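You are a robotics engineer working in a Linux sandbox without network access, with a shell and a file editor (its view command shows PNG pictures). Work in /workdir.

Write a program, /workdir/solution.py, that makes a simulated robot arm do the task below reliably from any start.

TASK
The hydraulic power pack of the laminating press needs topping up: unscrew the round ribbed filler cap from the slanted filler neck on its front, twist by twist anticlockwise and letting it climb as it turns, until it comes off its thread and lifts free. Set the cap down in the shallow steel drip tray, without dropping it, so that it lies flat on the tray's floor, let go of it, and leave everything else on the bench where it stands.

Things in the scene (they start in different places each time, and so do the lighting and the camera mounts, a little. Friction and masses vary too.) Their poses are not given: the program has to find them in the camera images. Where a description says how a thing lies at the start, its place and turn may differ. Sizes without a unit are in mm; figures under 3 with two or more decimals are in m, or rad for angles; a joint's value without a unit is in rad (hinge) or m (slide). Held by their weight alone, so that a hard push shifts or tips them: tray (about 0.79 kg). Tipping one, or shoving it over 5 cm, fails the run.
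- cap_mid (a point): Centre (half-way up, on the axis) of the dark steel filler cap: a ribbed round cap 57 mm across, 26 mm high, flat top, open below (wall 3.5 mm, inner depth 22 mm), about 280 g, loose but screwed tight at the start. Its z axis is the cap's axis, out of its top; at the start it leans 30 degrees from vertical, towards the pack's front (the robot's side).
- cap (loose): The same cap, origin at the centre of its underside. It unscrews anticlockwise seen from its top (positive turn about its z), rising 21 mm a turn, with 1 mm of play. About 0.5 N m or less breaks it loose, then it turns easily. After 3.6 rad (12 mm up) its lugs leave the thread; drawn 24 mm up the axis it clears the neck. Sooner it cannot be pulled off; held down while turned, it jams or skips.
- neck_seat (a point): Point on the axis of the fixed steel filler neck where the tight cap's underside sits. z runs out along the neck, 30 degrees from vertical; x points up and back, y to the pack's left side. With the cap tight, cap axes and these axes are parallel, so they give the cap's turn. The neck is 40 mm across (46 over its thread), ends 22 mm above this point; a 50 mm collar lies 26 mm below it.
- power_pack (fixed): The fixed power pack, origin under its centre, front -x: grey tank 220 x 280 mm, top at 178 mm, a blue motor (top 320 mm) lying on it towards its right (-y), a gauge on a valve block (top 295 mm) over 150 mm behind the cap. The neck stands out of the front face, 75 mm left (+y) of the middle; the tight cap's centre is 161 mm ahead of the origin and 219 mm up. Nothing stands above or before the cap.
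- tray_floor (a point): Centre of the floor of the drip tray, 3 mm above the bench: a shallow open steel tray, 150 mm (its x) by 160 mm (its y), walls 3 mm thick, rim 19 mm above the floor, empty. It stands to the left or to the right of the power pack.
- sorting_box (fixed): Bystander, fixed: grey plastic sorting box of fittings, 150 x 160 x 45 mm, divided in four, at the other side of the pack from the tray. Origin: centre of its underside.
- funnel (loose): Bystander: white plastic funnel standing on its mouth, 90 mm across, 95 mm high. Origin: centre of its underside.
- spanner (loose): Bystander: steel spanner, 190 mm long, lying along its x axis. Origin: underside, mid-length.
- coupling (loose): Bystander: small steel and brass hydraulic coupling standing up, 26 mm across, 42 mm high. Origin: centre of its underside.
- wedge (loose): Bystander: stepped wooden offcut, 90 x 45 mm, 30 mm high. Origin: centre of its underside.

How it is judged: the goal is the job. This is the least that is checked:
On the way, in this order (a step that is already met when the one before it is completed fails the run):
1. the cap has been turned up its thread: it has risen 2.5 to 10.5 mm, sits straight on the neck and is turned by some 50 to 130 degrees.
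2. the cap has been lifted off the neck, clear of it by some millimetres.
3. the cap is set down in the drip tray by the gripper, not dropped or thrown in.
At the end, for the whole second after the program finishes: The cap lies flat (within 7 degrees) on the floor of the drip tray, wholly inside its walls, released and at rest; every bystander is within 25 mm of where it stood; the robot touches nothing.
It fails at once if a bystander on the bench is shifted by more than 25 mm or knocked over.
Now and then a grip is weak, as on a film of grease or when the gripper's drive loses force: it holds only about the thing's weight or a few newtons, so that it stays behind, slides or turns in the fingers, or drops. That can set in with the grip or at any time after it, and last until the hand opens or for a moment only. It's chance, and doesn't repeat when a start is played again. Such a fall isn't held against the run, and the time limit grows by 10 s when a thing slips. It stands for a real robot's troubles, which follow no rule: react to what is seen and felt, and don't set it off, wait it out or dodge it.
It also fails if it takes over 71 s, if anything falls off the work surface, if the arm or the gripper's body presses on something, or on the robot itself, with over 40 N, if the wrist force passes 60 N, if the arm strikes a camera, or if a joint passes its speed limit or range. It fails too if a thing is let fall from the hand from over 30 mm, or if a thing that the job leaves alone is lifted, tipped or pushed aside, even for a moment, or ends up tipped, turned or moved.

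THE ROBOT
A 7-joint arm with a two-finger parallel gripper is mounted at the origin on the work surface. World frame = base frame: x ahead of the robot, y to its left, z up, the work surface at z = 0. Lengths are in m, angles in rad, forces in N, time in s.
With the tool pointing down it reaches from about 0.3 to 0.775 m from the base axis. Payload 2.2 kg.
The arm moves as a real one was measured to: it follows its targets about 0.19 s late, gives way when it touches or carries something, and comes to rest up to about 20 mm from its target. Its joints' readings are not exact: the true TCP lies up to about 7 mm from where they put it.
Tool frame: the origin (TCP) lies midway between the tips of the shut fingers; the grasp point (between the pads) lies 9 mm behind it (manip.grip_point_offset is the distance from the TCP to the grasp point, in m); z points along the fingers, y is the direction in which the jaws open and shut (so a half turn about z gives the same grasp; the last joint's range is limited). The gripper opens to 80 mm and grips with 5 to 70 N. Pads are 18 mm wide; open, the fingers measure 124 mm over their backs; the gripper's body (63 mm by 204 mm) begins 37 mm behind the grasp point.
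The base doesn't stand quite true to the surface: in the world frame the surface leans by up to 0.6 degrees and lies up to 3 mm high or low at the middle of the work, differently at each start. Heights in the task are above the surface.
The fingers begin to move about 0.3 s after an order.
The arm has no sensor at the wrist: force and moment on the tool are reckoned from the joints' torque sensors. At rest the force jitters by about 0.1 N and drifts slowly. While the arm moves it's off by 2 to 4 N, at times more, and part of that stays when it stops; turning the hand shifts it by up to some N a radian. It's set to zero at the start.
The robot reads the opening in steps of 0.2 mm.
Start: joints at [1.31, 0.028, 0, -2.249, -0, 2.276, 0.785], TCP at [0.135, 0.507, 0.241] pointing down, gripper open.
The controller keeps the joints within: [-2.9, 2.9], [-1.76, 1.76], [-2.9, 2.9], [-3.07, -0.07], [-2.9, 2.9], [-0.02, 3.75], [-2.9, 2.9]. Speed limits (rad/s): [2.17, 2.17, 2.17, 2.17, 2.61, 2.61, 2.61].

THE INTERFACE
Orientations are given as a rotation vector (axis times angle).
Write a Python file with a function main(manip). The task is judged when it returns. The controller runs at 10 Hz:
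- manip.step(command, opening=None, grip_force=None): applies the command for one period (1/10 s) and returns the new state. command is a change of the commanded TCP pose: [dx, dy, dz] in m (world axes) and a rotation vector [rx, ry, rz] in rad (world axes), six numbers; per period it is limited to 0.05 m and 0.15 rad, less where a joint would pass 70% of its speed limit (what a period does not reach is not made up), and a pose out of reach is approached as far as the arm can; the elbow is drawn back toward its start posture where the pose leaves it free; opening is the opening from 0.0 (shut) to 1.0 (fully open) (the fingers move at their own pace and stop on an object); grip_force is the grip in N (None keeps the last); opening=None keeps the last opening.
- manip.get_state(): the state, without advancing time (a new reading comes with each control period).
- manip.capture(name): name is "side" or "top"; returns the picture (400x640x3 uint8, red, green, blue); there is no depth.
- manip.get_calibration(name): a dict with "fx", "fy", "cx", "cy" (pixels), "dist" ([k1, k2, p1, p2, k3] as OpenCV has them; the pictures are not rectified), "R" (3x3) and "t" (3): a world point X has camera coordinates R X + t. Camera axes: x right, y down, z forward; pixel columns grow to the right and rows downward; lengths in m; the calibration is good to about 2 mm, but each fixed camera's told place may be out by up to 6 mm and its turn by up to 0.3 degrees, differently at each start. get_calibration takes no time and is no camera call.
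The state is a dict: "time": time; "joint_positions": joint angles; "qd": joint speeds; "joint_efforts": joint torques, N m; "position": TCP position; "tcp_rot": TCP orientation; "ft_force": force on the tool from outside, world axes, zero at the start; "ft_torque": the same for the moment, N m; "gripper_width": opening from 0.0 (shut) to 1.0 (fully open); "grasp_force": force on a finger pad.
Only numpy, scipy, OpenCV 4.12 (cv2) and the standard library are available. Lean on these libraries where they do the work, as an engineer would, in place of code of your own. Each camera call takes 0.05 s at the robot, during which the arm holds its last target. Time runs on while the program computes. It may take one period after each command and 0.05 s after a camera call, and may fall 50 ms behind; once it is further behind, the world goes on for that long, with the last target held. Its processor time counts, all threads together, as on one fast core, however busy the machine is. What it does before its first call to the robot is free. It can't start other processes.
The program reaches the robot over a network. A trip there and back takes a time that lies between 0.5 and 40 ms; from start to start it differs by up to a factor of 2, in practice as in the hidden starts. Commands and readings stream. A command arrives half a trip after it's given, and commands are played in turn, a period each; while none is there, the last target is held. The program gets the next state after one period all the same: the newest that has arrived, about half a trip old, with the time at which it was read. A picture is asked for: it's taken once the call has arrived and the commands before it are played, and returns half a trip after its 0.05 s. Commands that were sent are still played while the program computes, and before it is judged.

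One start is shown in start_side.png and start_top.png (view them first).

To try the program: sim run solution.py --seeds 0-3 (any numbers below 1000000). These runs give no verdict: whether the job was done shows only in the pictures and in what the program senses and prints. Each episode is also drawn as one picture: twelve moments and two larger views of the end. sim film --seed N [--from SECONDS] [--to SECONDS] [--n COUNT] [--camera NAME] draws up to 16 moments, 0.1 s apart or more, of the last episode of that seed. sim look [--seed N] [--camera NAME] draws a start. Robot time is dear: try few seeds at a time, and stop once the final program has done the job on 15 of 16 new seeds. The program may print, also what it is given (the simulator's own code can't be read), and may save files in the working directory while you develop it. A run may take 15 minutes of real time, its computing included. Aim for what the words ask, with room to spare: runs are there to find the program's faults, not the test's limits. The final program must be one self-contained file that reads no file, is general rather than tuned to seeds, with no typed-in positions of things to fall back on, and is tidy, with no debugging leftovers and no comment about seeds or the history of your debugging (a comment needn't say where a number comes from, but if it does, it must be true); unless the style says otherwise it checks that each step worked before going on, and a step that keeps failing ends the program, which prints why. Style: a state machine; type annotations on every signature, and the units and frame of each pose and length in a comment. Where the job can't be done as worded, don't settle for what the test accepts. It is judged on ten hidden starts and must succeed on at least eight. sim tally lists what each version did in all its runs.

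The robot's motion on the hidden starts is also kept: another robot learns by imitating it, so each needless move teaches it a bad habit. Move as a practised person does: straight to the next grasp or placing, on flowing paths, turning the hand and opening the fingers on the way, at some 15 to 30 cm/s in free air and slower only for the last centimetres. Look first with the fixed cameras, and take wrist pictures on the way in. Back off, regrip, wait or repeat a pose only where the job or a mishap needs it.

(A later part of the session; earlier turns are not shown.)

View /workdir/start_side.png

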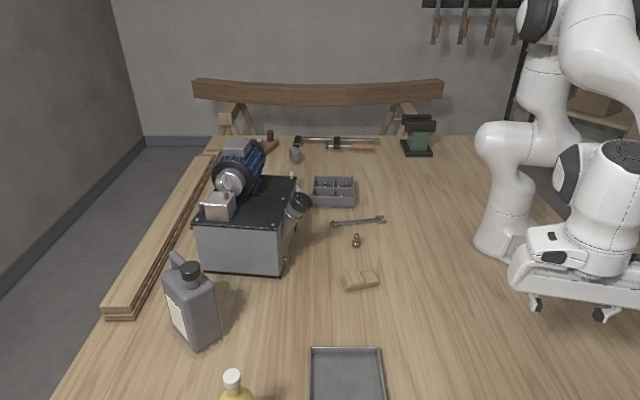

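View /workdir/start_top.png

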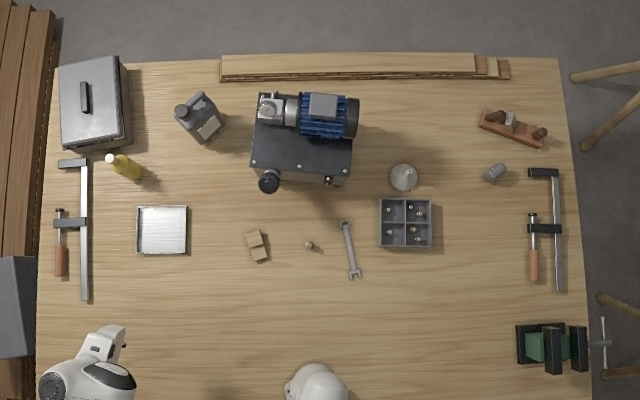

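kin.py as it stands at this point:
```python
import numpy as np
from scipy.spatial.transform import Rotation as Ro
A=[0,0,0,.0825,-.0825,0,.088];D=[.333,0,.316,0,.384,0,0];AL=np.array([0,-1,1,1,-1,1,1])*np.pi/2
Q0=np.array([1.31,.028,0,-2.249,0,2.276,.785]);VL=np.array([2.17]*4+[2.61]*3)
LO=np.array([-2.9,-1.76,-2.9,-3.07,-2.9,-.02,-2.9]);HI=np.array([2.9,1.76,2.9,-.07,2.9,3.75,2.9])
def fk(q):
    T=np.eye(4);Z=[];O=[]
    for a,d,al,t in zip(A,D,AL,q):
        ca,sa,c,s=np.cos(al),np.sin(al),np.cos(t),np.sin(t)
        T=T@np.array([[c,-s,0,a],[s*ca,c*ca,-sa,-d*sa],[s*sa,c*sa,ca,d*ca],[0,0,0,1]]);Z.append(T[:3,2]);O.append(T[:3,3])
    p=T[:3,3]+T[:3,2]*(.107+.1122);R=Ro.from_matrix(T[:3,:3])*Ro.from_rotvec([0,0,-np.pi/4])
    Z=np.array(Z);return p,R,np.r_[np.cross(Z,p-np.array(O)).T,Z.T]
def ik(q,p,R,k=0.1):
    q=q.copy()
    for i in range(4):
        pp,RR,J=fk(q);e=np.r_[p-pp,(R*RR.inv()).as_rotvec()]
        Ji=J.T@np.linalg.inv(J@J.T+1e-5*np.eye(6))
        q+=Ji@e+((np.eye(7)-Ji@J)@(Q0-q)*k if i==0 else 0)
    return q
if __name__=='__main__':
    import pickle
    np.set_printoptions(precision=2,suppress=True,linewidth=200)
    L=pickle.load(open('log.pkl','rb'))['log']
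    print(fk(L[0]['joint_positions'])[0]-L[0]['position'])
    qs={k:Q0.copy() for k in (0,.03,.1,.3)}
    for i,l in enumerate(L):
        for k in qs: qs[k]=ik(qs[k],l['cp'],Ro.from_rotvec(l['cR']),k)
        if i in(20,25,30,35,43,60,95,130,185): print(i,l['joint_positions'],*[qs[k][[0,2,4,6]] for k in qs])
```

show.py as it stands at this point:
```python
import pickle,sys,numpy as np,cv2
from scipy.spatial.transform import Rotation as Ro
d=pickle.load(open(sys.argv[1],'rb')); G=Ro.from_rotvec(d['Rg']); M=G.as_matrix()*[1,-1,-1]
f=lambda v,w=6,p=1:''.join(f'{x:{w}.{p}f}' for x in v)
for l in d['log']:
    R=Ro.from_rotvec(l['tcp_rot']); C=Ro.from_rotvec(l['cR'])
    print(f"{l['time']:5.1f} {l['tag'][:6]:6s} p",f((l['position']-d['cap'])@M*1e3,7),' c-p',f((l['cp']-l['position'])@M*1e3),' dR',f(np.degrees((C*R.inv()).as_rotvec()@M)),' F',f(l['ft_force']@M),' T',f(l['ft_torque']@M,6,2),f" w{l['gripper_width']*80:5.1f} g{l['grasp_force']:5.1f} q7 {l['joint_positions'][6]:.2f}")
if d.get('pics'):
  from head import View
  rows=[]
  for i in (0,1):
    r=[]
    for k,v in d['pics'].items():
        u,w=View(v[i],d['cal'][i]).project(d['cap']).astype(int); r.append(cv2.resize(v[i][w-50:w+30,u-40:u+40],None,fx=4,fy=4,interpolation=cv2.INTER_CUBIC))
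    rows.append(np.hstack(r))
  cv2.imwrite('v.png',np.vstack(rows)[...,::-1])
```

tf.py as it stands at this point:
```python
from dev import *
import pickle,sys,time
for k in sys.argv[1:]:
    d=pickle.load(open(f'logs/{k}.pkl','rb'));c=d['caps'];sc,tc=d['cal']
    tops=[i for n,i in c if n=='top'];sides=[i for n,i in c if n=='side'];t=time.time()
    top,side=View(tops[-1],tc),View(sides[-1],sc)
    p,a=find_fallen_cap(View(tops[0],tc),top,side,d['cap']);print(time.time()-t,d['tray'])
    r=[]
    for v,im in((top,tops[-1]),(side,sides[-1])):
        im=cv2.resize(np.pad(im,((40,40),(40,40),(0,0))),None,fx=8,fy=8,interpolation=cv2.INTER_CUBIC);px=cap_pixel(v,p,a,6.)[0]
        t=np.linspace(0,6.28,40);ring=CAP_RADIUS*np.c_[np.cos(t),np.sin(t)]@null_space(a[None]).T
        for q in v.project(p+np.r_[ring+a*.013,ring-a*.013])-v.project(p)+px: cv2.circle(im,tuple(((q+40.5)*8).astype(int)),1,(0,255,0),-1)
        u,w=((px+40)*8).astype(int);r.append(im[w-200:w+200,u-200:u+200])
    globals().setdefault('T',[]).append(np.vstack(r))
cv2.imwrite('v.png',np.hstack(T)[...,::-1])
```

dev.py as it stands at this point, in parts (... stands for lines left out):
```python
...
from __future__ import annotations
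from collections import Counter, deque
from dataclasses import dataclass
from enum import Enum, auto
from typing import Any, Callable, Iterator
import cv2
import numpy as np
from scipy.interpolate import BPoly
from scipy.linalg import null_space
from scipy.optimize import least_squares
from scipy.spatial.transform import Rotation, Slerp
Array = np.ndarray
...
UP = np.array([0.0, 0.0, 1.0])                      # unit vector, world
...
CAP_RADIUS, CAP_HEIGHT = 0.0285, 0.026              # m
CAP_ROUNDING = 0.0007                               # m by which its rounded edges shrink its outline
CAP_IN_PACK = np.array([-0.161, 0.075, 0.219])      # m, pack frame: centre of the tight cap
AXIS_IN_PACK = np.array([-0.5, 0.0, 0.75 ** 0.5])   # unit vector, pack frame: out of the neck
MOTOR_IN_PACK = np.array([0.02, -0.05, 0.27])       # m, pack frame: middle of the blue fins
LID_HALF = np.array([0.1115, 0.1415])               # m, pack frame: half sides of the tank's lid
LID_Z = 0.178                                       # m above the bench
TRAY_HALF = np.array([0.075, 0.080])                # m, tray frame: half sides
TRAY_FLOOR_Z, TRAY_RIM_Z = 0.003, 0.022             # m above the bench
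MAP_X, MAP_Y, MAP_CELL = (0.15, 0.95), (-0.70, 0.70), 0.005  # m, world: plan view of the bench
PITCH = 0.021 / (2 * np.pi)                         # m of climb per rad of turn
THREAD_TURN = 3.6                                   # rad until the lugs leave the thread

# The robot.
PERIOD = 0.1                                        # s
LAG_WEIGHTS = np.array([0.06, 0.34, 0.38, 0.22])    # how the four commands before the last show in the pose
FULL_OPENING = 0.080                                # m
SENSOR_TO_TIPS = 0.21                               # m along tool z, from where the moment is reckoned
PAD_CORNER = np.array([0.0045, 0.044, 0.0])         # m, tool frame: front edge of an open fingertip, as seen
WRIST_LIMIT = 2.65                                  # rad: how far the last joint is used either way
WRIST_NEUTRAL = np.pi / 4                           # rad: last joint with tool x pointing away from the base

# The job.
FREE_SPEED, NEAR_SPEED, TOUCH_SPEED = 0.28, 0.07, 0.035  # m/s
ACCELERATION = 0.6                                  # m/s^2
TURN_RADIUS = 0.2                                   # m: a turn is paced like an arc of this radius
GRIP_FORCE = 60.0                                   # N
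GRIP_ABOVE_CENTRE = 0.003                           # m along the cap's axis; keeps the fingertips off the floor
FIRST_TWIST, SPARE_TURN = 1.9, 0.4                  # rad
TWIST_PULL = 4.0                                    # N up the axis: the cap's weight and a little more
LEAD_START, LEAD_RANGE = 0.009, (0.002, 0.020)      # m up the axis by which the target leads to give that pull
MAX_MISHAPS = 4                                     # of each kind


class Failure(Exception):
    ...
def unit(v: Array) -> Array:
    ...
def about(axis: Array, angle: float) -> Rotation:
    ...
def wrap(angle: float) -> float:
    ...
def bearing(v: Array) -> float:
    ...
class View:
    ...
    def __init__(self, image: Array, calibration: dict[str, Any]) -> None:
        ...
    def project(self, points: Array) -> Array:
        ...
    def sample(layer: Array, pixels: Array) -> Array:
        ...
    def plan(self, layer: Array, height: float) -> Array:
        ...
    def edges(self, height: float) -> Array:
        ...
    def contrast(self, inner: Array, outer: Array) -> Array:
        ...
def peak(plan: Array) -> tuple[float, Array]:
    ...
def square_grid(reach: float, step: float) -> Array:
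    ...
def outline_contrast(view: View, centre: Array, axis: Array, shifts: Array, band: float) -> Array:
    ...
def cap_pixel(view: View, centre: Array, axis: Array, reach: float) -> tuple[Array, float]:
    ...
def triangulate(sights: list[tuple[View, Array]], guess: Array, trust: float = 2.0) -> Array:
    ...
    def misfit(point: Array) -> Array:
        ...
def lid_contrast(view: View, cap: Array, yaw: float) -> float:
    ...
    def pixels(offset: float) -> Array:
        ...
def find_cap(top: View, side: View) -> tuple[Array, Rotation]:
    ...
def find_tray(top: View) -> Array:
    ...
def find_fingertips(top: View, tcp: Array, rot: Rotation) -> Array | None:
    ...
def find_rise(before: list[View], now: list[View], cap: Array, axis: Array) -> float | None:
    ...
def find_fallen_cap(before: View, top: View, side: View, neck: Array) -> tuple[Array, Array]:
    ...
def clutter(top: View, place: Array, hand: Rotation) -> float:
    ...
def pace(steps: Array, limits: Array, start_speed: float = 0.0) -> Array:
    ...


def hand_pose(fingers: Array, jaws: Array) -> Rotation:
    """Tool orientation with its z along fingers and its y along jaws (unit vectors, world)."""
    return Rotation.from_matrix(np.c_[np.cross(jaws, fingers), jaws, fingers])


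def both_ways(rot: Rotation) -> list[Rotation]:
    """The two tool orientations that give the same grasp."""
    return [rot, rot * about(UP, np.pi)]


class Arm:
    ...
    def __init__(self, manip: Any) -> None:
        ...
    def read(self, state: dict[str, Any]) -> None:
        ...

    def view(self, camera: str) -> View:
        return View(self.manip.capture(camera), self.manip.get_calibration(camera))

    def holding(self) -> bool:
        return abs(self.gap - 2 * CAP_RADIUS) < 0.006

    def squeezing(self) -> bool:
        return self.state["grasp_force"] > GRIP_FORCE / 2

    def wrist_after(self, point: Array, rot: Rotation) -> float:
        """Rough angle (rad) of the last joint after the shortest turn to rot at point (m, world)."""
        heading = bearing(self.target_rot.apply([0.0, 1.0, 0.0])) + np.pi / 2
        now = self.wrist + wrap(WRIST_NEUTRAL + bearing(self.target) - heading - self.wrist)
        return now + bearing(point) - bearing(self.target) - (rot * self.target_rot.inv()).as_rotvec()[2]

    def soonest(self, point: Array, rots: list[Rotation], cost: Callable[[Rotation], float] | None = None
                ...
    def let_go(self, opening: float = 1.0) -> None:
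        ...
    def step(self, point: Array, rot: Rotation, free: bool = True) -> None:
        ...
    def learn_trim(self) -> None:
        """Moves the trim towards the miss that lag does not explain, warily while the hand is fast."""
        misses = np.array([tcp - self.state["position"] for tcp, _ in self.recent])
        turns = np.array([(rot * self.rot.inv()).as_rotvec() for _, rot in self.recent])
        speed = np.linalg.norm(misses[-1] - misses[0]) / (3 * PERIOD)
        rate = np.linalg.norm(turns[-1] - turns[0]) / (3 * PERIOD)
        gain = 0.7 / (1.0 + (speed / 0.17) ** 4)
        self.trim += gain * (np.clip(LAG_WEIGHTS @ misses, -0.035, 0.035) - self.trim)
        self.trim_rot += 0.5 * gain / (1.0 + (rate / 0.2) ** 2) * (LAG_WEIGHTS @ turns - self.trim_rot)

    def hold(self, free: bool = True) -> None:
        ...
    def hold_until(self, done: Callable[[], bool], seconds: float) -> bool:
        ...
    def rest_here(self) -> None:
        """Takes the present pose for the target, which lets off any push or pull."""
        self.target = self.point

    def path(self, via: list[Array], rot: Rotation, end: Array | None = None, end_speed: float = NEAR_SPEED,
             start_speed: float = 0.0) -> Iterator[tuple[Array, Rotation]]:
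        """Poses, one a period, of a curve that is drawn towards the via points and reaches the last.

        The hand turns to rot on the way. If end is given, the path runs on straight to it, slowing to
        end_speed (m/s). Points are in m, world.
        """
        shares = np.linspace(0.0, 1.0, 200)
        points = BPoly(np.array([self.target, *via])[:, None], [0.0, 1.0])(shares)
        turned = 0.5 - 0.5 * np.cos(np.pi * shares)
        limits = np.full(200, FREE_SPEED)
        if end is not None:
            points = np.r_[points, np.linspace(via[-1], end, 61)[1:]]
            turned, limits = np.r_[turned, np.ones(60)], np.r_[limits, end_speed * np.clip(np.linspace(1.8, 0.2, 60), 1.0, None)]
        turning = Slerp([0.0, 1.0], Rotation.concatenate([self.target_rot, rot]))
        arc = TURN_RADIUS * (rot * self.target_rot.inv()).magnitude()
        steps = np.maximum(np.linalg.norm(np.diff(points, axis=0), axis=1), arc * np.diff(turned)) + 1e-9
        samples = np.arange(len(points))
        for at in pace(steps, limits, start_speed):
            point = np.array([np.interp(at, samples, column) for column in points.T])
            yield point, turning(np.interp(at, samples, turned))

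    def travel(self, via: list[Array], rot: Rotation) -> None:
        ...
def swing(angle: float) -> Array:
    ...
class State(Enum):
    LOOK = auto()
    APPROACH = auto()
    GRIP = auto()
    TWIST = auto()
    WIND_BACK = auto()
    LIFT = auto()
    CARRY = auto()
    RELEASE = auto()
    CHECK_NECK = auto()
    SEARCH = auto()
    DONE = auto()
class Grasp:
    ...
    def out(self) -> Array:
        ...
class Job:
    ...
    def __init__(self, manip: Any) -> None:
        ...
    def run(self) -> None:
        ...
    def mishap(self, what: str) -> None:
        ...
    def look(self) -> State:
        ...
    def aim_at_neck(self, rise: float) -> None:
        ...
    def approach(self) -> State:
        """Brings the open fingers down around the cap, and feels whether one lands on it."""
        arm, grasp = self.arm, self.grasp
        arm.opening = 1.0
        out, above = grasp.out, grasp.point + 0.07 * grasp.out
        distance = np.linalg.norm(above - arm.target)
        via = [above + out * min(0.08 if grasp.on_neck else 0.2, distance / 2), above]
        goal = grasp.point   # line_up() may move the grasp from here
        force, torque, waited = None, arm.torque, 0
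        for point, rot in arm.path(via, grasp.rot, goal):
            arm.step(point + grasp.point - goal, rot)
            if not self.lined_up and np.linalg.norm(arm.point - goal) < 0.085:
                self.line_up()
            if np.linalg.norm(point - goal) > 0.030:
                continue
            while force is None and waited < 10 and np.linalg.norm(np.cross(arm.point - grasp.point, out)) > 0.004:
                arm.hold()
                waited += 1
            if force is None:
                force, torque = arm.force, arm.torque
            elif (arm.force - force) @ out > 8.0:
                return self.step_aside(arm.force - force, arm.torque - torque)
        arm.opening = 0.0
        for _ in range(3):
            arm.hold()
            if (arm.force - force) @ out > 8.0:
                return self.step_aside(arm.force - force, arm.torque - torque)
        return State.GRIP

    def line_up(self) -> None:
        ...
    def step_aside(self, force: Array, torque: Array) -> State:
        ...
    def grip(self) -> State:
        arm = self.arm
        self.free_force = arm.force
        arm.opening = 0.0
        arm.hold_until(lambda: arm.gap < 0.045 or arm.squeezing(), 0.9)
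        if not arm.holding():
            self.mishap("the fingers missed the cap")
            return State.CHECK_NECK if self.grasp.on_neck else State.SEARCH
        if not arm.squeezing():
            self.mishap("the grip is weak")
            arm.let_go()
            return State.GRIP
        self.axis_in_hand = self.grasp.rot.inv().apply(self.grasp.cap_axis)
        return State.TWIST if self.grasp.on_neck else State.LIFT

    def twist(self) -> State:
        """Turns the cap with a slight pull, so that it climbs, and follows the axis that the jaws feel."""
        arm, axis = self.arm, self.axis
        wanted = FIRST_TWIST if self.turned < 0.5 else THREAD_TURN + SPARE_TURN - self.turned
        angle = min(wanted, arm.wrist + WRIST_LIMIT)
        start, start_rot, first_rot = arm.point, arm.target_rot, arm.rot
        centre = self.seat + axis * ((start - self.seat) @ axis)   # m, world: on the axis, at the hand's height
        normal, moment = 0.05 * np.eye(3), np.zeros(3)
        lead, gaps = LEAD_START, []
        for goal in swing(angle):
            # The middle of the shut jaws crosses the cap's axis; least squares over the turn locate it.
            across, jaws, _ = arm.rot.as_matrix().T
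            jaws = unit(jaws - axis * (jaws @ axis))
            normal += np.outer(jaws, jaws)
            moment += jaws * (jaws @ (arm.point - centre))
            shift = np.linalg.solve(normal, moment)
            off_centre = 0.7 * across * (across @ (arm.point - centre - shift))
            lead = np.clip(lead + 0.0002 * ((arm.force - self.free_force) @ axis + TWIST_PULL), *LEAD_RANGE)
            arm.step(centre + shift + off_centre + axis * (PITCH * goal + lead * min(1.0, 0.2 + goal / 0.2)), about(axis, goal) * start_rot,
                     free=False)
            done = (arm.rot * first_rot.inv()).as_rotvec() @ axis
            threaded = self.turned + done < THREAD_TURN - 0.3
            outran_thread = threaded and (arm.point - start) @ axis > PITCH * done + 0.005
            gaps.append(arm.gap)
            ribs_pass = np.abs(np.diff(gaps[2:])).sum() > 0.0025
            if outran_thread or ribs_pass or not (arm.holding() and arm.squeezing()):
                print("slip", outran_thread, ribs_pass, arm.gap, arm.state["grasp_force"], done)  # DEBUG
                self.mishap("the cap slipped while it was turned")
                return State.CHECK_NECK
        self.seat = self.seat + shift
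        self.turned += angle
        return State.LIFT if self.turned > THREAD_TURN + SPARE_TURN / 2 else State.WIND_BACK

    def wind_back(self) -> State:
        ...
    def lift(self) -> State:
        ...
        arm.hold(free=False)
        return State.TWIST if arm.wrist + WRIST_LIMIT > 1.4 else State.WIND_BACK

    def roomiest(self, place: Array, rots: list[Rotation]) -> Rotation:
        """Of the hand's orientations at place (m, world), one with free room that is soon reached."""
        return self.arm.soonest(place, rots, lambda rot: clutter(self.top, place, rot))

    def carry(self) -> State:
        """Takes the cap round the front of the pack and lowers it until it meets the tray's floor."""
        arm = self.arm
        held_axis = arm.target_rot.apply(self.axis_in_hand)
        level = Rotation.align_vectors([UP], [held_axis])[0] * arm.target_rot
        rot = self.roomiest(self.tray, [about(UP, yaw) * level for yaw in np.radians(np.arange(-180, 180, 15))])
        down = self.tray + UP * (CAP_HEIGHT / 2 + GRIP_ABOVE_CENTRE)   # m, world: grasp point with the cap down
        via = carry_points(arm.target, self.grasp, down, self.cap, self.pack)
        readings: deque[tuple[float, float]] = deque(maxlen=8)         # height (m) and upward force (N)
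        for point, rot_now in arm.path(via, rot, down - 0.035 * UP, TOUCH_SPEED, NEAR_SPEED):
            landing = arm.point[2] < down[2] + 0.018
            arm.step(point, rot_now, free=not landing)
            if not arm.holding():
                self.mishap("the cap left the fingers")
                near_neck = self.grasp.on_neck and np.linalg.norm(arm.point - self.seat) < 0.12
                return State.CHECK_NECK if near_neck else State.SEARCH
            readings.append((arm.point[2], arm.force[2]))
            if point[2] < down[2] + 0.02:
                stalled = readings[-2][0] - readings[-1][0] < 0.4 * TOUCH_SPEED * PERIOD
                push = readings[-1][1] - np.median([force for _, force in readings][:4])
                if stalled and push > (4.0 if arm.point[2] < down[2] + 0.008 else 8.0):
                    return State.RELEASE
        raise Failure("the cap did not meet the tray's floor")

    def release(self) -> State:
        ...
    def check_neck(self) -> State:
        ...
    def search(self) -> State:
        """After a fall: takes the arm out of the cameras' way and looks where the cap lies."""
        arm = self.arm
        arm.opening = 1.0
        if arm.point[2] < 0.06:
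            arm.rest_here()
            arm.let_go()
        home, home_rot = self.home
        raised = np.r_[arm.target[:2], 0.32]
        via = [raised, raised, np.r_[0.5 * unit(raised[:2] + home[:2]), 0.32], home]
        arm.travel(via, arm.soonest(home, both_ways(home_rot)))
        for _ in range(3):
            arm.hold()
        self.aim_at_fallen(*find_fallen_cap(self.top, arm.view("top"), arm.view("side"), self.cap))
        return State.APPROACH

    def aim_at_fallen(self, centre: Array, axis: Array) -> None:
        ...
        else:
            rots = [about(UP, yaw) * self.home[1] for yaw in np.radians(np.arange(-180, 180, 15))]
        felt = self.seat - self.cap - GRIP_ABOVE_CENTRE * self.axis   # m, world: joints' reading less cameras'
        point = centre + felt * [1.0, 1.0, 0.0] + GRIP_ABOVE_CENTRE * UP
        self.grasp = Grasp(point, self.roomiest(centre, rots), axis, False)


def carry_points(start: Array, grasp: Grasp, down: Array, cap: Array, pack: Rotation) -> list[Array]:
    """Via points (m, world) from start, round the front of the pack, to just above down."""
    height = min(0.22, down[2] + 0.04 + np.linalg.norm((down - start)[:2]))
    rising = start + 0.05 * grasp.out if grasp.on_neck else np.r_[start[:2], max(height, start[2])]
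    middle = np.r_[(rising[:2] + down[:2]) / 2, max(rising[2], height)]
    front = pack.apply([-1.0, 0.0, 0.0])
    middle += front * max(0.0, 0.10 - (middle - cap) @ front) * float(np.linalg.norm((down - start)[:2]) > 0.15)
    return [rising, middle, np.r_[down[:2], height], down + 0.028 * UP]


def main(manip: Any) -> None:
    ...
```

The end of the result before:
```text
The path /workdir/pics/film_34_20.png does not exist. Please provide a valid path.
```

```bash
cd /workdir; sim tally | tail -5; cat > fit.py <<'E'
from kin import *
import pickle,glob
from scipy.optimize import least_squares
np.set_printoptions(precision=3,suppress=True,linewidth=200)
D={f[5:-4]:pickle.load(open(f,'rb'))['log'] for f in glob.glob('logs/*.pkl')}
X=[];Y=[];X2=[];Y2=[]
for k,L in D.items():
    g=[l['grasp_force'] for l in L if l['tag'] in('twist','lift')]
    q=np.array([l['joint_positions'] for l in L]);t=np.array([l['time'] for l in L])
    print(k,np.sort(g)[:3].round(),'q1',q[:,0].min().round(2),'q2',q[:,1].min().round(2),'q3',q[:,2].min().round(2),q[:,2].max().round(2),'q4',q[:,3].min().round(2),'q7',q[:,6].min().round(2),q[:,6].max().round(2))
    for i in range(2,len(L)-1):
        if abs(t[i+1]-t[i]-.1)>.02 or L[i]['tag'] not in('approach','carry','search'): continue
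        dq=q[i+1]-q[i]
        if np.linalg.norm(dq)<.03: continue
        qm=(q[i]+q[i+1])/2;J=fk(qm)[2];n=np.linalg.svd(J)[2][-1]
        X.append(np.r_[n*(Q0-qm)]);Y.append(n@dq);X2.append(n*dq)
X=np.array(X);Y=np.array(Y);w=np.linalg.lstsq(X,Y,rcond=None)[0];print(w,Y.std(),(Y-X@w).std())
X2=np.array(X2);A=np.c_[X,-X2[:,[0,1,3,4,5,6]]];w=np.linalg.lstsq(A,X2[:,2],rcond=None)[0];print(w,(X2[:,2]-A@w).std())
E
python3 fit.py
```

```text
version 11, t.py: 1 runs, on seeds 13; peak wrist force 11 N, highest fall 0 mm, largest shift of a thing to be left alone 0 mm
version 12, t.py: 1 runs, on seeds 11; peak wrist force 9 N, highest fall 154 mm, largest shift of a thing to be left alone 0 mm
version 13, t.py: 1 runs, on seeds 14; peak wrist force 10 N, highest fall 207 mm, largest shift of a thing to be left alone 0 mm
version 14, t.py: 5 runs, on seeds 20-24; peak wrist force 19 N, highest fall 1 mm, largest shift of a thing to be left alone 0 mm
The program as it stands hasn't run.
2410 [60. 60. 60.] q1 -0.55 q2 -0.72 q3 -0.83 0.4 q4 -2.93 q7 -1.81 1.48
19315 [60. 60. 60.] q1 -0.76 q2 -0.51 q3 -0.6 0.11 q4 -2.75 q7 -1.6 1.96
32743 [60. 60. 60.] q1 -0.58 q2 -0.52 q3 -0.44 0.0 q4 -2.71 q7 -1.46 1.63
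3919 [60. 60. 60.] q1 -0.26 q2 -0.62 q3 -0.22 0.39 q4 -2.79 q7 -0.55 1.77
23439 [ 0. 60. 60.] q1 0.41 q2 -0.3 q3 -0.14 0.1 q4 -2.53 q7 -0.04 2.24
18295 [60. 60. 60.] q1 -0.65 q2 -0.69 q3 -0.61 0.38 q4 -2.84 q7 -1.76 1.64
46092 [5. 5. 5.] q1 -0.72 q2 -0.63 q3 -0.68 0.0 q4 -2.77 q7 -1.76 0.79
40411 [60. 60. 60.] q1 0.2 q2 -0.35 q3 -0.21 0.36 q4 -2.57 q7 -0.29 1.93
31665 [60. 60. 60.] q1 -0.23 q2 -0.67 q3 -0.87 0.83 q4 -2.76 q7 -2.31 0.8
3299 [60. 60. 60.] q1 0.16 q2 -0.78 q3 -1.03 0.33 q4 -2.87 q7 -1.76 0.79
12952 [60. 60. 60.] q1 -0.49 q2 -0.29 q3 -0.46 0.0 q4 -2.58 q7 -1.22 1.91
4594 [29. 34. 60.] q1 -0.14 q2 -0.69 q3 -0.73 0.78 q4 -2.78 q7 -2.19 0.79
8510 [60. 60. 60.] q1 -0.51 q2 -0.65 q3 -0.68 0.43 q4 -2.87 q7 -1.82 1.39
787 [17. 17. 23.] q1 -0.49 q2 -0.58 q3 -0.5 0.0 q4 -2.77 q7 -1.6 0.79
28014 [60. 60. 60.] q1 0.43 q2 -0.21 q3 -0.24 0.03 q4 -2.42 q7 -0.18 2.06
8564 [60. 60. 60.] q1 0.06 q2 -0.43 q3 -0.23 0.14 q4 -2.63 q7 -0.43 1.83
3678 [0. 1. 1.] q1 -0.18 q2 -0.42 q3 -0.25 0.27 q4 -2.62 q7 -0.67 1.63
36464 [60. 60. 60.] q1 0.07 q2 -0.98 q3 -2.41 0.0 q4 -3.0 q7 -1.63 1.06
13395 [60. 60. 60.] q1 -0.11 q2 -0.53 q3 -0.24 0.32 q4 -2.72 q7 -0.63 1.66
32366 [60. 60. 60.] q1 -0.63 q2 -0.75 q3 -0.68 0.2 q4 -2.88 q7 -2.18 1.06
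[-0.001  0.009  0.059  0.399  0.08   0.159 -0.004] 0.016880677441258266 0.008119507676283246
[-0.    -0.03   0.037  0.343  0.031 -0.017 -0.002  0.57   0.761  6.36   0.623  0.775  0.892] 0.00683342709865897
```

```bash
cd /workdir; python3 show.py logs/787.pkl | grep -n 'twist\|lift' | sed -n '20,40p' | cut -c1-200; cat > fit2.py <<'E'
from kin import *
import pickle
from scipy.optimize import least_squares
np.set_printoptions(precision=3,suppress=True,linewidth=200)
def ikstep(q,p,R,w,lam=1e-4):
    q0=q.copy();q=q.copy()
    for i in range(2):
        pp,RR,J=fk(q);e=np.r_[p-pp,(R*RR.inv()).as_rotvec()]
        Ji=J.T@np.linalg.inv(J@J.T+lam*np.eye(6))
        if i==0:
            n=np.linalg.svd(J)[2][-1];q+=n*(n@((Q0-q)*w))
        q+=Ji@e
    r=(abs(q-q0)*10/VL).max()
    return q,r
if __name__=='__main__':
  D=[pickle.load(open(f'logs/{k}.pkl','rb'))['log'] for k in(36464,2410,19315,3299,32366,18295)]
  def res(w,show=False):
    E=[]
    for L in D:
        q=Q0.copy();e=[]
        for i,l in enumerate(L[:-3]):
            if L is D[0] and l['time']>13.5: break
            q,_=ikstep(q,l['cp'],Ro.from_rotvec(l['cR']),w);e.append(q[2]-L[i+2]['joint_positions'][2])
        if show: print(np.array(e)[::12])
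        E+=e
    return np.array(E)
  for w in([0,.06,.06,.06,.06,.06,0],[0,0,.05,0,0,0,0],[0,0,.1,0,0,0,0],[0,.1,.1,.1,.1,.1,0],[0,.05,.05,.05,.05,.05,.05],[0,.05,.05,.05,0,0,0]): print(w,res(np.array(w)).std())
  r=least_squares(lambda x:res(np.r_[x[0],x[1],x[2],x[1],x[3],x[3],x[4]]),[0,.05,.06,.05,0],diff_step=1e-2,x_scale=.03,max_nfev=8);x=r.x;print(x,r.fun.std());res(np.r_[x[0],x[1],x[2],x[1],x[3],x[3],x[4]],True)
E
OMP_NUM_THREADS=1 python3 fit2.py
```

```text
91:  9.4 twist  p     2.0   -1.8    0.7  c-p    4.5  -0.0   1.6  dR   -0.1  -0.3   0.2  F   -6.0  -1.8   2.6  T   0.06  1.04  0.35  w 57.2 g 60.0 q7 0.33
92:  9.5 twist  p     2.1   -1.7    0.7  c-p    4.3  -0.2   4.6  dR   -0.1  -0.3   2.4  F   -5.6  -1.4   1.1  T   0.14  0.98  0.34  w 57.6 g 23.5 q7 0.33
93:  9.6 twist  p     2.7   -1.6    0.7  c-p    3.9  -0.4   9.7  dR   -0.1  -0.3   5.5  F   -5.9  -2.1   1.0  T   0.17  0.99  0.37  w 57.8 g 16.7 q7 0.33
94:  9.7 twist  p     3.7   -1.5    0.9  c-p    3.2  -0.4  12.8  dR    0.1  -0.3   9.2  F   -5.0  -2.4   1.1  T   0.31  0.88  0.39  w 57.8 g 16.6 q7 0.33
95:  9.8 twist  p     4.4   -1.0    1.3  c-p    3.2  -0.8  13.9  dR    0.2  -0.3  12.6  F   -7.1  -2.0   1.2  T   0.21  1.36  0.35  w 57.0 g 60.0 q7 0.29
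96:  9.9 twist  p     4.8   -0.5    1.9  c-p    3.1  -1.1  14.9  dR    0.2  -0.3  14.8  F   -5.1  -1.4  -0.7  T   0.44  1.29  0.29  w 57.0 g 60.0 q7 0.22
97: 10.0 twist  p     4.8   -0.1    2.4  c-p    3.2  -1.0  15.6  dR    0.3  -0.5  15.6  F   -6.4   0.3  -3.5  T   0.49  1.14  0.24  w 57.0 g 60.0 q7 0.12
98: 10.1 twist  p     4.4    0.1    2.9  c-p    3.5  -0.8  15.6  dR    0.3  -0.7  16.0  F   -6.9  -0.5  -3.0  T   0.52  1.26  0.28  w 57.0 g 60.0 q7 0.01
99: 10.2 twist  p     3.9    0.0    3.7  c-p    3.8  -0.5  15.6  dR    0.3  -0.8  15.6  F   -5.4  -0.2  -2.2  T   0.44  1.38  0.18  w 57.0 g 60.0 q7 -0.11
100: 10.3 twist  p     3.8    0.4    4.5  c-p    3.6  -0.9  15.5  dR    0.3  -0.8  13.8  F   -5.0   0.4  -3.0  T   0.40  1.30  0.10  w 57.0 g 60.0 q7 -0.22
101: 10.4 twist  p     3.7    0.7    4.9  c-p    3.7  -0.9  15.6  dR    0.3  -0.9  11.2  F   -4.5  -0.3  -3.8  T   0.50  1.23  0.16  w 57.0 g 60.0 q7 -0.32
102: 10.5 twist  p     3.5    1.0    5.2  c-p    3.8  -1.0  15.5  dR    0.4  -0.9   8.3  F   -4.6   1.5  -5.0  T   0.41  1.09 -0.02  w 57.0 g 60.0 q7 -0.41
103: 10.6 twist  p     3.4    1.2    5.4  c-p    3.9  -1.0  15.2  dR    0.4  -0.9   5.3  F   -4.4   1.1  -4.0  T   0.37  1.18 -0.01  w 57.0 g 60.0 q7 -0.47
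104: 10.7 lift   p     3.3    1.3    5.6  c-p    3.9  -1.2  22.0  dR    0.4  -1.0   2.9  F   -4.3   0.8  -4.5  T   0.32  1.16 -0.05  w 57.0 g 60.0 q7 -0.51
105: 10.8 lift   p     3.3    1.7    5.8  c-p    4.0  -1.5  28.8  dR    0.4  -1.1   1.6  F   -2.6  -0.5 -10.4  T   0.01  0.75  0.00  w 57.0 g 60.0 q7 -0.52
106: 10.9 lift   p     2.9    1.6    6.0  c-p    4.4  -1.5  35.6  dR    0.5  -1.3   0.6  F    0.9   0.9 -19.2  T   0.18 -0.15 -0.02  w 57.0 g 60.0 q7 -0.52
107: 11.0 lift   p     2.5    1.7    6.1  c-p    4.9  -0.2  -1.5  dR    0.6  -1.5  -0.3  F    2.6   2.0 -24.4  T   0.34 -0.58 -0.01  w 57.0 g 59.9 q7 -0.51
108: 11.1 twist  p     2.0    2.1    5.6  c-p    4.6  -1.4   0.6  dR    0.3  -1.5   1.1  F   -0.8   0.8  -3.2  T   0.27  0.55 -0.06  w 57.0 g 60.0 q7 -0.54
109: 11.2 twist  p     1.0    3.0    4.8  c-p    5.4  -2.1   2.6  dR   -0.2  -1.5   3.2  F   -2.7  -0.3   1.4  T  -0.12  0.98 -0.07  w 57.0 g 60.0 q7 -0.59
110: 11.3 twist  p     1.1    2.9    4.9  c-p    5.0  -1.6   5.6  dR   -0.3  -1.5   5.9  F   -2.5   0.5   3.5  T   0.05  1.06 -0.09  w 57.0 g 60.0 q7 -0.62
111: 11.4 twist  p     1.2    2.8    5.0  c-p    4.5  -1.5   8.4  dR   -0.3  -1.4   9.2  F   -3.4  -0.6   2.2  T  -0.11  1.30 -0.04  w 57.0 g 60.0 q7 -0.66
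[0, 0.06, 0.06, 0.06, 0.06, 0.06, 0] 0.07366756013820963
[0, 0, 0.05, 0, 0, 0, 0] 0.1131724469496786
[0, 0, 0.1, 0, 0, 0, 0] 0.1472355696477244
[0, 0.1, 0.1, 0.1, 0.1, 0.1, 0] 0.08959696953265799
[0, 0.05, 0.05, 0.05, 0.05, 0.05, 0.05] 0.3447846591311671
[0, 0.05, 0.05, 0.05, 0, 0, 0] 0.11724744803600119
[-0.007  0.002  0.06   0.018  0.008] 0.05987533802704715
[ 0.001 -0.003  0.065  0.113  0.127  0.147  0.152  0.118  0.116  0.172  0.18 ]
[ 0.001 -0.004  0.04   0.038  0.012  0.003 -0.048 -0.035 -0.054 -0.045  0.007 -0.056 -0.038 -0.013]
[ 0.001 -0.004 -0.029 -0.008  0.022  0.045  0.073  0.086  0.069  0.057  0.013 -0.036 -0.011  0.016  0.058]
[ 0.001 -0.003  0.028  0.018  0.023 -0.014 -0.04  -0.039  0.013 -0.001 -0.019 -0.017  0.027  0.068]
[ 0.001 -0.004  0.031  0.027  0.008 -0.019 -0.042 -0.035 -0.02  -0.038 -0.049 -0.161 -0.045 -0.036]
[ 0.001 -0.005  0.004 -0.001  0.004  0.005 -0.029 -0.054 -0.046 -0.037 -0.043 -0.068 -0.025  0.014]
```

```bash
cd /workdir; python3 - <<'E'
s=open('dev.py').read()
def rep(a,b):
    global s
    assert s.count(a)==1,a
    s=s.replace(a,b)
rep("             start_speed: float = 0.0) -> Iter","             start_speed: float = 0.0, turn_share: float = 1.0) -> Iter")
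rep("0.5 * np.cos(np.pi * shares)","0.5 * np.cos(np.pi * np.minimum(shares / turn_share, 1.0))")
open('dev.py','w').write(s)
E
cat > ks.py <<'E'
from dev import *
from fit2 import ikstep,fk,Q0
import sys,itertools
from multiprocessing import Pool
W=np.array([0,.01,.055,.01,.02,.02,0.005])
def boxd(P,c,h): return np.linalg.norm(np.maximum(abs(P-c)-h,0),axis=1).min()
g=np.stack(np.meshgrid(np.linspace(-.032,.032,3),np.linspace(-.102,.102,9),[-.037,-.07,-.11]),-1).reshape(-1,3)
t=np.linspace(0,6.28,12);g=np.r_[g,np.c_[.03*np.cos(t),.04*np.sin(t),t*0+.016]]
class K(Arm):
    def __init__(s):
        s.q=Q0.copy();p,R,_=fk(s.q);s.target,s.target_rot=p-.0088*R.apply(UP),R;s.wrist=s.q[6];s.rec=[]
    def step(s,p,R):
        s.q,r=ikstep(s.q,p+.0088*R.apply(UP),R,W);s.target,s.target_rot,s.wrist=p,R,s.q[6]
        P=s.pack.inv().apply(R.apply(g)+p-s.o)
        s.rec.append([r,abs(s.q[2]),-s.q[3],-s.q[1],abs(s.q[6]),-boxd(P,[0,0,.089],[.112,.142,.089]),-boxd(P,[.035,-.01,.25],[.075,.16,.07])])
def run(a):
    (x,y,yaw),(arc,share,bow,rise)=a
    cap=np.array([x,y,.219]);pack=about(UP,yaw);ax=pack.apply(AXIS_IN_PACK);R=hand_pose(-ax,pack.apply([0,-1,0]))
    k=K();k.pack=pack;k.o=cap-pack.apply(CAP_IN_PACK);above=cap+.07*ax
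    via=[above+.08*ax,above]
    if arc: m=(k.target+above)/2;m[:2]=unit(m[:2])*arc;via=[m]+via
    for p in k.path(via,R,cap): k.step(*p)
    A=np.max(k.rec,0);n=len(k.rec)
    for ang,w in((1.9,7),(-1.9,7),(2.1,5)):
        for i in range(w): k.step(k.target,k.target_rot)
        R0=k.target_rot
        for u in swing(ang): k.step(cap,about(ax,u)*R0)
    for i in range(6): k.step(k.target+ax*.01,k.target_rot)
    st=(k.q.copy(),k.target,k.target_rot);out=[]
    for tray in([.33,-.4],[.45,-.5],[.53,-.42],[.38,-.3],[.35,.3],[.5,.48]):
        down=np.r_[tray,.016]
        if boxd(pack.inv().apply(down-k.o)[None],[0,0,0],[.11,.14,.2])<.16: continue
        k.q,k.target,k.target_rot=st;k.wrist=k.q[6];k.rec=[]
        level=Rotation.align_vectors([UP],[ax])[0]*k.target_rot
        rot=k.soonest(down,[about(UP,w)*level for w in np.radians(np.arange(-180,180,15))])
        rising=k.target+rise*ax;mid=np.r_[(rising[:2]+down[:2])/2,rising[2]];fr=pack.apply([-1,0,0]);mid+=fr*max(0,bow-(mid-cap)@fr)
        for p in k.path([rising,mid,np.r_[down[:2],.22],down+.028*UP],rot,down,TOUCH_SPEED,NEAR_SPEED,share): k.step(*p)
        out.append(np.r_[np.max(k.rec,0),len(k.rec),x,y,yaw,tray])
    return np.r_[A,n],np.array(out)
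if __name__=='__main__':
  np.set_printoptions(precision=2,suppress=True,linewidth=200)
  lay=list(itertools.product((.42,.47,.57),(-.12,-.02,.2),(-.28,0,.28)))
  with Pool(4) as P:
    for cfg in eval(sys.argv[1]):
        r=P.map(run,[(l,cfg) for l in lay]);A=np.array([a for a,_ in r]);C=np.concatenate([c for _,c in r])
        print(cfg,'app',A.max(0),'\n     carry',C[:,:8].max(0),'flips',(C[:,1]>1.45).sum(),'sat',(C[:,0]>.68).sum(),'of',len(C));print(C[np.argsort(-C[:,1])[:4]])
E
OMP_NUM_THREADS=1 python3 ks.py "[(0,1,.1,.05),(.5,1,.1,.05),(.5,.5,.1,.05),(.5,.5,.05,.02),(.55,.35,.06,.02)]"
```

```text
(0, 1, 0.1, 0.05) app [ 0.63  1.19  3.    1.05  2.35 -0.04 -0.09 40.  ] 
     carry [ 3.1   2.29  3.01  0.98  2.44 -0.05 -0.01 40.  ] flips 2 sat 25 of 134
[[ 2.03  2.29  3.01  0.98  1.65 -0.11 -0.07 36.    0.42  0.2  -0.28  0.33 -0.4 ]
 [ 3.1   1.48  2.97  0.88  2.39 -0.1  -0.05 40.    0.42  0.2  -0.28  0.45 -0.5 ]
 [ 1.39  1.3   2.93  0.78  2.28 -0.11 -0.09 39.    0.42  0.2   0.    0.45 -0.5 ]
 [ 1.53  1.26  2.92  0.78  2.44 -0.11 -0.08 37.    0.47  0.2  -0.28  0.33 -0.4 ]]
(0.5, 1, 0.1, 0.05) app [ 0.57  1.15  3.    0.83  2.37 -0.04 -0.09 40.  ] 
     carry [ 3.12  2.3   3.02  0.98  2.45 -0.05 -0.01 40.  ] flips 2 sat 25 of 134
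[[ 2.21  2.3   3.01  0.98  1.64 -0.11 -0.07 36.    0.42  0.2  -0.28  0.33 -0.4 ]
 [ 3.12  1.49  2.97  0.88  2.39 -0.1  -0.05 40.    0.42  0.2  -0.28  0.45 -0.5 ]
 [ 1.43  1.32  2.93  0.78  2.28 -0.11 -0.09 39.    0.42  0.2   0.    0.45 -0.5 ]
 [ 1.56  1.27  2.92  0.78  2.45 -0.11 -0.08 37.    0.47  0.2  -0.28  0.33 -0.4 ]]
(0.5, 0.5, 0.1, 0.05) app [ 0.57  1.15  3.    0.83  2.37 -0.04 -0.09 40.  ] 
     carry [ 1.89  1.28  2.98  0.8   2.42 -0.05 -0.   40.  ] flips 0 sat 16 of 134
[[ 1.89  1.28  2.83  0.8   2.42 -0.1  -0.05 36.    0.42  0.2  -0.28  0.33 -0.4 ]
 [ 0.83  1.11  2.82  0.74  2.2  -0.1  -0.02 40.    0.42  0.2  -0.28  0.45 -0.5 ]
 [ 1.17  1.06  2.8   0.71  2.19 -0.08 -0.03 33.    0.42  0.2  -0.28  0.38 -0.3 ]
 [ 0.78  1.    2.74  0.62  2.36 -0.11 -0.06 37.    0.47  0.2  -0.28  0.33 -0.4 ]]
(0.5, 0.5, 0.05, 0.02) app [ 0.57  1.15  3.    0.83  2.37 -0.04 -0.09 40.  ] 
     carry [ 1.04  1.15  2.97  0.68  2.4  -0.04 -0.   39.  ] flips 0 sat 6 of 134
[[ 1.04  1.15  2.81  0.68  2.4  -0.08 -0.03 36.    0.42  0.2  -0.28  0.33 -0.4 ]
 [ 0.62  1.    2.8   0.63  2.18 -0.07 -0.   39.    0.42  0.2  -0.28  0.45 -0.5 ]
 [ 0.92  0.98  2.77  0.6   2.17 -0.06 -0.01 32.    0.42  0.2  -0.28  0.38 -0.3 ]
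 [ 0.65  0.93  2.8   0.58  2.09 -0.1  -0.07 35.    0.42  0.2   0.    0.33 -0.4 ]]
(0.55, 0.35, 0.06, 0.02) app [ 0.57  1.14  3.    0.81  2.37 -0.04 -0.08 40.  ] 
     carry [ 1.01  1.11  2.96  0.67  2.39 -0.04 -0.   39.  ] flips 0 sat 23 of 134
[[ 1.01  1.11  2.8   0.67  2.39 -0.08 -0.03 36.    0.42  0.2  -0.28  0.33 -0.4 ]
 [ 0.58  0.97  2.73  0.59  2.18 -0.07 -0.01 39.    0.42  0.2  -0.28  0.45 -0.5 ]
 [ 0.83  0.94  2.77  0.6   2.15 -0.06 -0.01 33.    0.42  0.2  -0.28  0.38 -0.3 ]
 [ 0.69  0.93  2.94  0.63  2.33 -0.05 -0.03 29.    0.42 -0.02 -0.28  0.33 -0.4 ]]
```

```bash
cd /workdir; sed -i 's/(arc,share,bow,rise)=a/(arc,share,bow,rise,f)=a/; s|mid=np.r_\[(rising\[:2\]+down\[:2\])/2,rising\[2\]\]|mid=np.r_[rising[:2]*(1-f)+f*down[:2],rising[2]]|; s/lay=list.*/lay=[(*(np.r_[x,y]+about(UP,w).apply(CAP_IN_PACK)[:2]),w) for x,y,w in itertools.product((.59,.65,.72),(-.15,-.03,.14),(-.29,0,.29))]/; s/print(C\[np.argsort(-C\[:,1\])\[:4\]\])/print(C[np.r_[np.argsort(-C[:,0])[:2],np.argsort(-C[:,6])[:2]]])/' ks.py; OMP_NUM_THREADS=1 python3 ks.py "[(.5,.6,.06,.03,.5),(.5,.6,.07,.03,.8),(.5,.6,.09,.03,.9),(.5,.7,.09,.03,1.)]"
```

```text
(0.5, 0.6, 0.06, 0.03, 0.5) app [ 0.58  1.18  3.    0.85  2.4  -0.04 -0.09 40.  ] 
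     carry [ 0.86  1.05  2.99  0.74  2.42 -0.04 -0.   41.  ] flips 0 sat 4 of 149
[[ 0.86  1.05  2.79  0.63  2.36 -0.09 -0.05 38.    0.46  0.26 -0.29  0.33 -0.4 ]
 [ 0.7   0.14  2.49  0.17  2.41 -0.11 -0.09 27.    0.54 -0.12  0.29  0.33 -0.4 ]
 [ 0.43  0.78  2.85  0.53  2.12 -0.06 -0.   32.    0.46 -0.03 -0.29  0.45 -0.5 ]
 [ 0.49  0.76  2.8   0.52  1.95 -0.06 -0.   33.    0.46  0.09 -0.29  0.53 -0.42]]
(0.5, 0.6, 0.07, 0.03, 0.8) app [ 0.58  1.18  3.    0.85  2.4  -0.04 -0.09 40.  ] 
     carry [ 1.2   1.19  2.99  0.77  2.44 -0.05 -0.   42.  ] flips 0 sat 7 of 149
[[ 1.2   1.19  2.85  0.74  2.4  -0.11 -0.06 39.    0.46  0.26 -0.29  0.33 -0.4 ]
 [ 1.    1.    2.81  0.65  2.16 -0.1  -0.05 35.    0.46  0.26 -0.29  0.38 -0.3 ]
 [ 0.51  0.83  2.82  0.58  1.97 -0.08 -0.   34.    0.46  0.09 -0.29  0.53 -0.42]
 [ 0.48  0.62  2.67  0.37  1.91 -0.08 -0.02 34.    0.52  0.09 -0.29  0.53 -0.42]]
(0.5, 0.6, 0.09, 0.03, 0.9) app [ 0.58  1.18  3.    0.85  2.4  -0.04 -0.09 40.  ] 
     carry [ 1.8   1.27  3.    0.8   2.44 -0.05 -0.01 43.  ] flips 0 sat 8 of 149
[[ 1.8   1.27  2.89  0.8   2.42 -0.11 -0.07 39.    0.46  0.26 -0.29  0.33 -0.4 ]
 [ 1.06  1.05  2.84  0.71  2.18 -0.1  -0.06 36.    0.46  0.26 -0.29  0.38 -0.3 ]
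 [ 0.55  0.86  2.84  0.61  1.97 -0.08 -0.01 35.    0.46  0.09 -0.29  0.53 -0.42]
 [ 0.53  0.86  2.86  0.58  2.14 -0.09 -0.03 33.    0.46 -0.03 -0.29  0.45 -0.5 ]]
(0.5, 0.7, 0.09, 0.03, 1.0) app [ 0.58  1.18  3.    0.85  2.4  -0.04 -0.09 40.  ] 
     carry [ 1.6   1.4   3.02  0.87  2.45 -0.05 -0.03 43.  ] flips 0 sat 15 of 149
[[ 1.6   1.4   2.94  0.87  2.4  -0.11 -0.08 40.    0.46  0.26 -0.29  0.33 -0.4 ]
 [ 1.3   1.13  2.9   0.78  2.2  -0.11 -0.07 36.    0.46  0.26 -0.29  0.38 -0.3 ]
 [ 0.66  0.94  2.87  0.65  2.   -0.09 -0.03 35.    0.46  0.09 -0.29  0.53 -0.42]
 [ 0.47  0.71  2.72  0.42  1.94 -0.1  -0.04 35.    0.52  0.09 -0.29  0.53 -0.42]]
```

```bash
cd /workdir; python3 - <<'E'
s=open('dev.py').read()
def rep(a,b):
    global s
    assert s.count(a)==1,a
    s=s.replace(a,b)
def between(a,b,new):
    global s
    i=s.index(a);j=s.index(b,i);s=s[:i]+new+s[j:]
rep("TRAY_HALF =","""PACK_BOXES = np.array([[[-0.112, -0.142, 0.0], [0.112, 0.142, 0.178]],    # m, pack frame: corners of the tank
                       [[-0.040, -0.170, 0.178], [0.112, 0.150, 0.320]]])  # and of motor and valve block
TRAY_HALF =""")
rep("PAD_CORNER =","""HAND_POINTS = np.array([[x, y, z] for x in (-0.032, 0.032) for y in np.linspace(-0.102, 0.102, 5)
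                        for z in (-0.037, -0.1)] + [[0.0, 0.0, 0.04]])  # m from the grasp point, tool frame
PAD_CORNER =""")
rep("The hand turns to rot on the way. If end is given, the path runs on straight to it, slowing to\n        end_speed (m/s).","The hand turns to rot over the first turn_share of the curve. If end is given, the path runs on\n        straight to it, slowing to end_speed (m/s).")
rep("-0.035, 0.035)","-0.08, 0.08)")
rep('''        via = [above + out * min(0.08 if grasp.on_neck else 0.2, distance / 2), above]
''','''        via = [above + out * min(0.08 if grasp.on_neck else 0.2, distance / 2), above]
        if abs(bearing(above) - bearing(arm.target)) > 0.8:
            via.insert(0, round_the_base(arm.target, via[0]))
''')
rep('''def both_ways''','''def round_the_base(start: Array, end: Array) -> Array:
    """Via point between two points (m, world) that keeps the arm from folding up on the way."""
    middle = (start + end) / 2
    return np.r_[0.48 * unit(middle[:2]), middle[2]]


def both_ways''')
rep("np.r_[0.5 * unit(raised[:2] + home[:2]), 0.32], home]","round_the_base(raised, np.r_[home[:2], 0.32]), home]")
rep("        via = carry_points(arm.target, self.grasp, down, self.cap, self.pack)\n","")
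rep("in arm.path(via, rot, down - 0.035 * UP, TOUCH_SPEED, NEAR_SPEED):","in self.carry_path(down, rot):")
between("def carry_points","def main","")
rep('''    def carry(self)''','''    def room_to_pack(self, poses: list[tuple[Array, Rotation]]) -> float:
        """Least distance (m) of the hand from the power pack over these poses (m, world)."""
        points = np.concatenate([point + rot.apply(HAND_POINTS) for point, rot in poses])
        in_pack = (self.pack.inv().apply(points - self.cap) + CAP_IN_PACK)[:, None]
        return float(np.linalg.norm(in_pack - np.clip(in_pack, PACK_BOXES[:, 0], PACK_BOXES[:, 1]), axis=2).min())

    def carry_path(self, down: Array, rot: Rotation) -> list[tuple[Array, Rotation]]:
        """The most direct path to down (m, world), and a little beyond, that leaves room to the pack.

        The hand comes upright early: that moves the wrist outwards, and the arm swings without winding up.
        """
        start, front = self.arm.target, self.pack.apply([-1.0, 0.0, 0.0])
        height = min(0.22, down[2] + 0.04 + np.linalg.norm((down - start)[:2]))
        rising = start + 0.03 * self.axis if self.grasp.on_neck else np.r_[start[:2], max(height, start[2])]
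        middle = np.r_[0.35 * rising[:2] + 0.65 * down[:2], max(rising[2], height)]
        for bow in (0.0, 0.04, 0.08, 0.12, 0.18):
            via = [rising, middle + bow * front, np.r_[down[:2], height], down + 0.028 * UP]
            poses = list(self.arm.path(via, rot, down - 0.035 * UP, TOUCH_SPEED, NEAR_SPEED, 0.6))
            if self.room_to_pack(poses[::2]) > min(0.035, self.room_to_pack([poses[0], poses[-1]]) - 0.005):
                break
        return poses

    def carry(self)''')
rep("""        lead, gaps = LEAD_START, []
""","""        lead, gaps, limp = LEAD_START, [], 0
""")
rep("""            if outran_thread or ribs_pass or not (arm.holding() and arm.squeezing()):""","""            limp = 0 if arm.state["grasp_force"] > WEAK_GRIP else limp + 1
            if outran_thread or ribs_pass or limp > 1 or not arm.holding():""")
rep("GRIP_FORCE = 60.0                                   # N\n","GRIP_FORCE, WEAK_GRIP = 60.0, 10.0                  # N: ordered, and felt when the drive gives out\n")
rep("        if not arm.squeezing():\n",'        if arm.state["grasp_force"] < WEAK_GRIP:\n')
rep('''    def squeezing(self) -> bool:
        return self.state["grasp_force"] > GRIP_FORCE / 2

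''','')
rep("or arm.squeezing(), 0.9)",'or arm.state["grasp_force"] > GRIP_FORCE / 2, 0.9)')
open('dev.py','w').write(s)
s=open('ks.py').read()
i=s.index("        rising=");j=s.index("        out.append")
s=s[:i]+"""        J=Job.__new__(Job);J.arm=k;J.pack=pack;J.cap=cap;J.axis=ax;J.grasp=Grasp(cap,R,ax,True)
        for p in J.carry_path(down,rot)[:-9]: k.step(*p)
"""+s[j:]
open('ks.py','w').write(s)
E
OMP_NUM_THREADS=1 python3 ks.py "[(.48,0,0,0,0)]"
```

```text
(0.48, 0, 0, 0, 0) app [ 0.58  1.19  3.    0.86  2.4  -0.04 -0.09 40.  ] 
     carry [ 0.88  1.04  2.98  0.72  2.43 -0.04 -0.   41.  ] flips 0 sat 4 of 149
[[ 0.88  0.95  2.79  0.62  2.15 -0.09 -0.05 34.    0.46  0.26 -0.29  0.38 -0.3 ]
 [ 0.84  1.04  2.78  0.61  2.36 -0.09 -0.04 38.    0.46  0.26 -0.29  0.33 -0.4 ]
 [ 0.48  0.79  2.81  0.55  1.95 -0.07 -0.   33.    0.46  0.09 -0.29  0.53 -0.42]
 [ 0.43  0.8   2.71  0.49  1.96 -0.08 -0.01 39.    0.46  0.26 -0.29  0.53 -0.42]]
```

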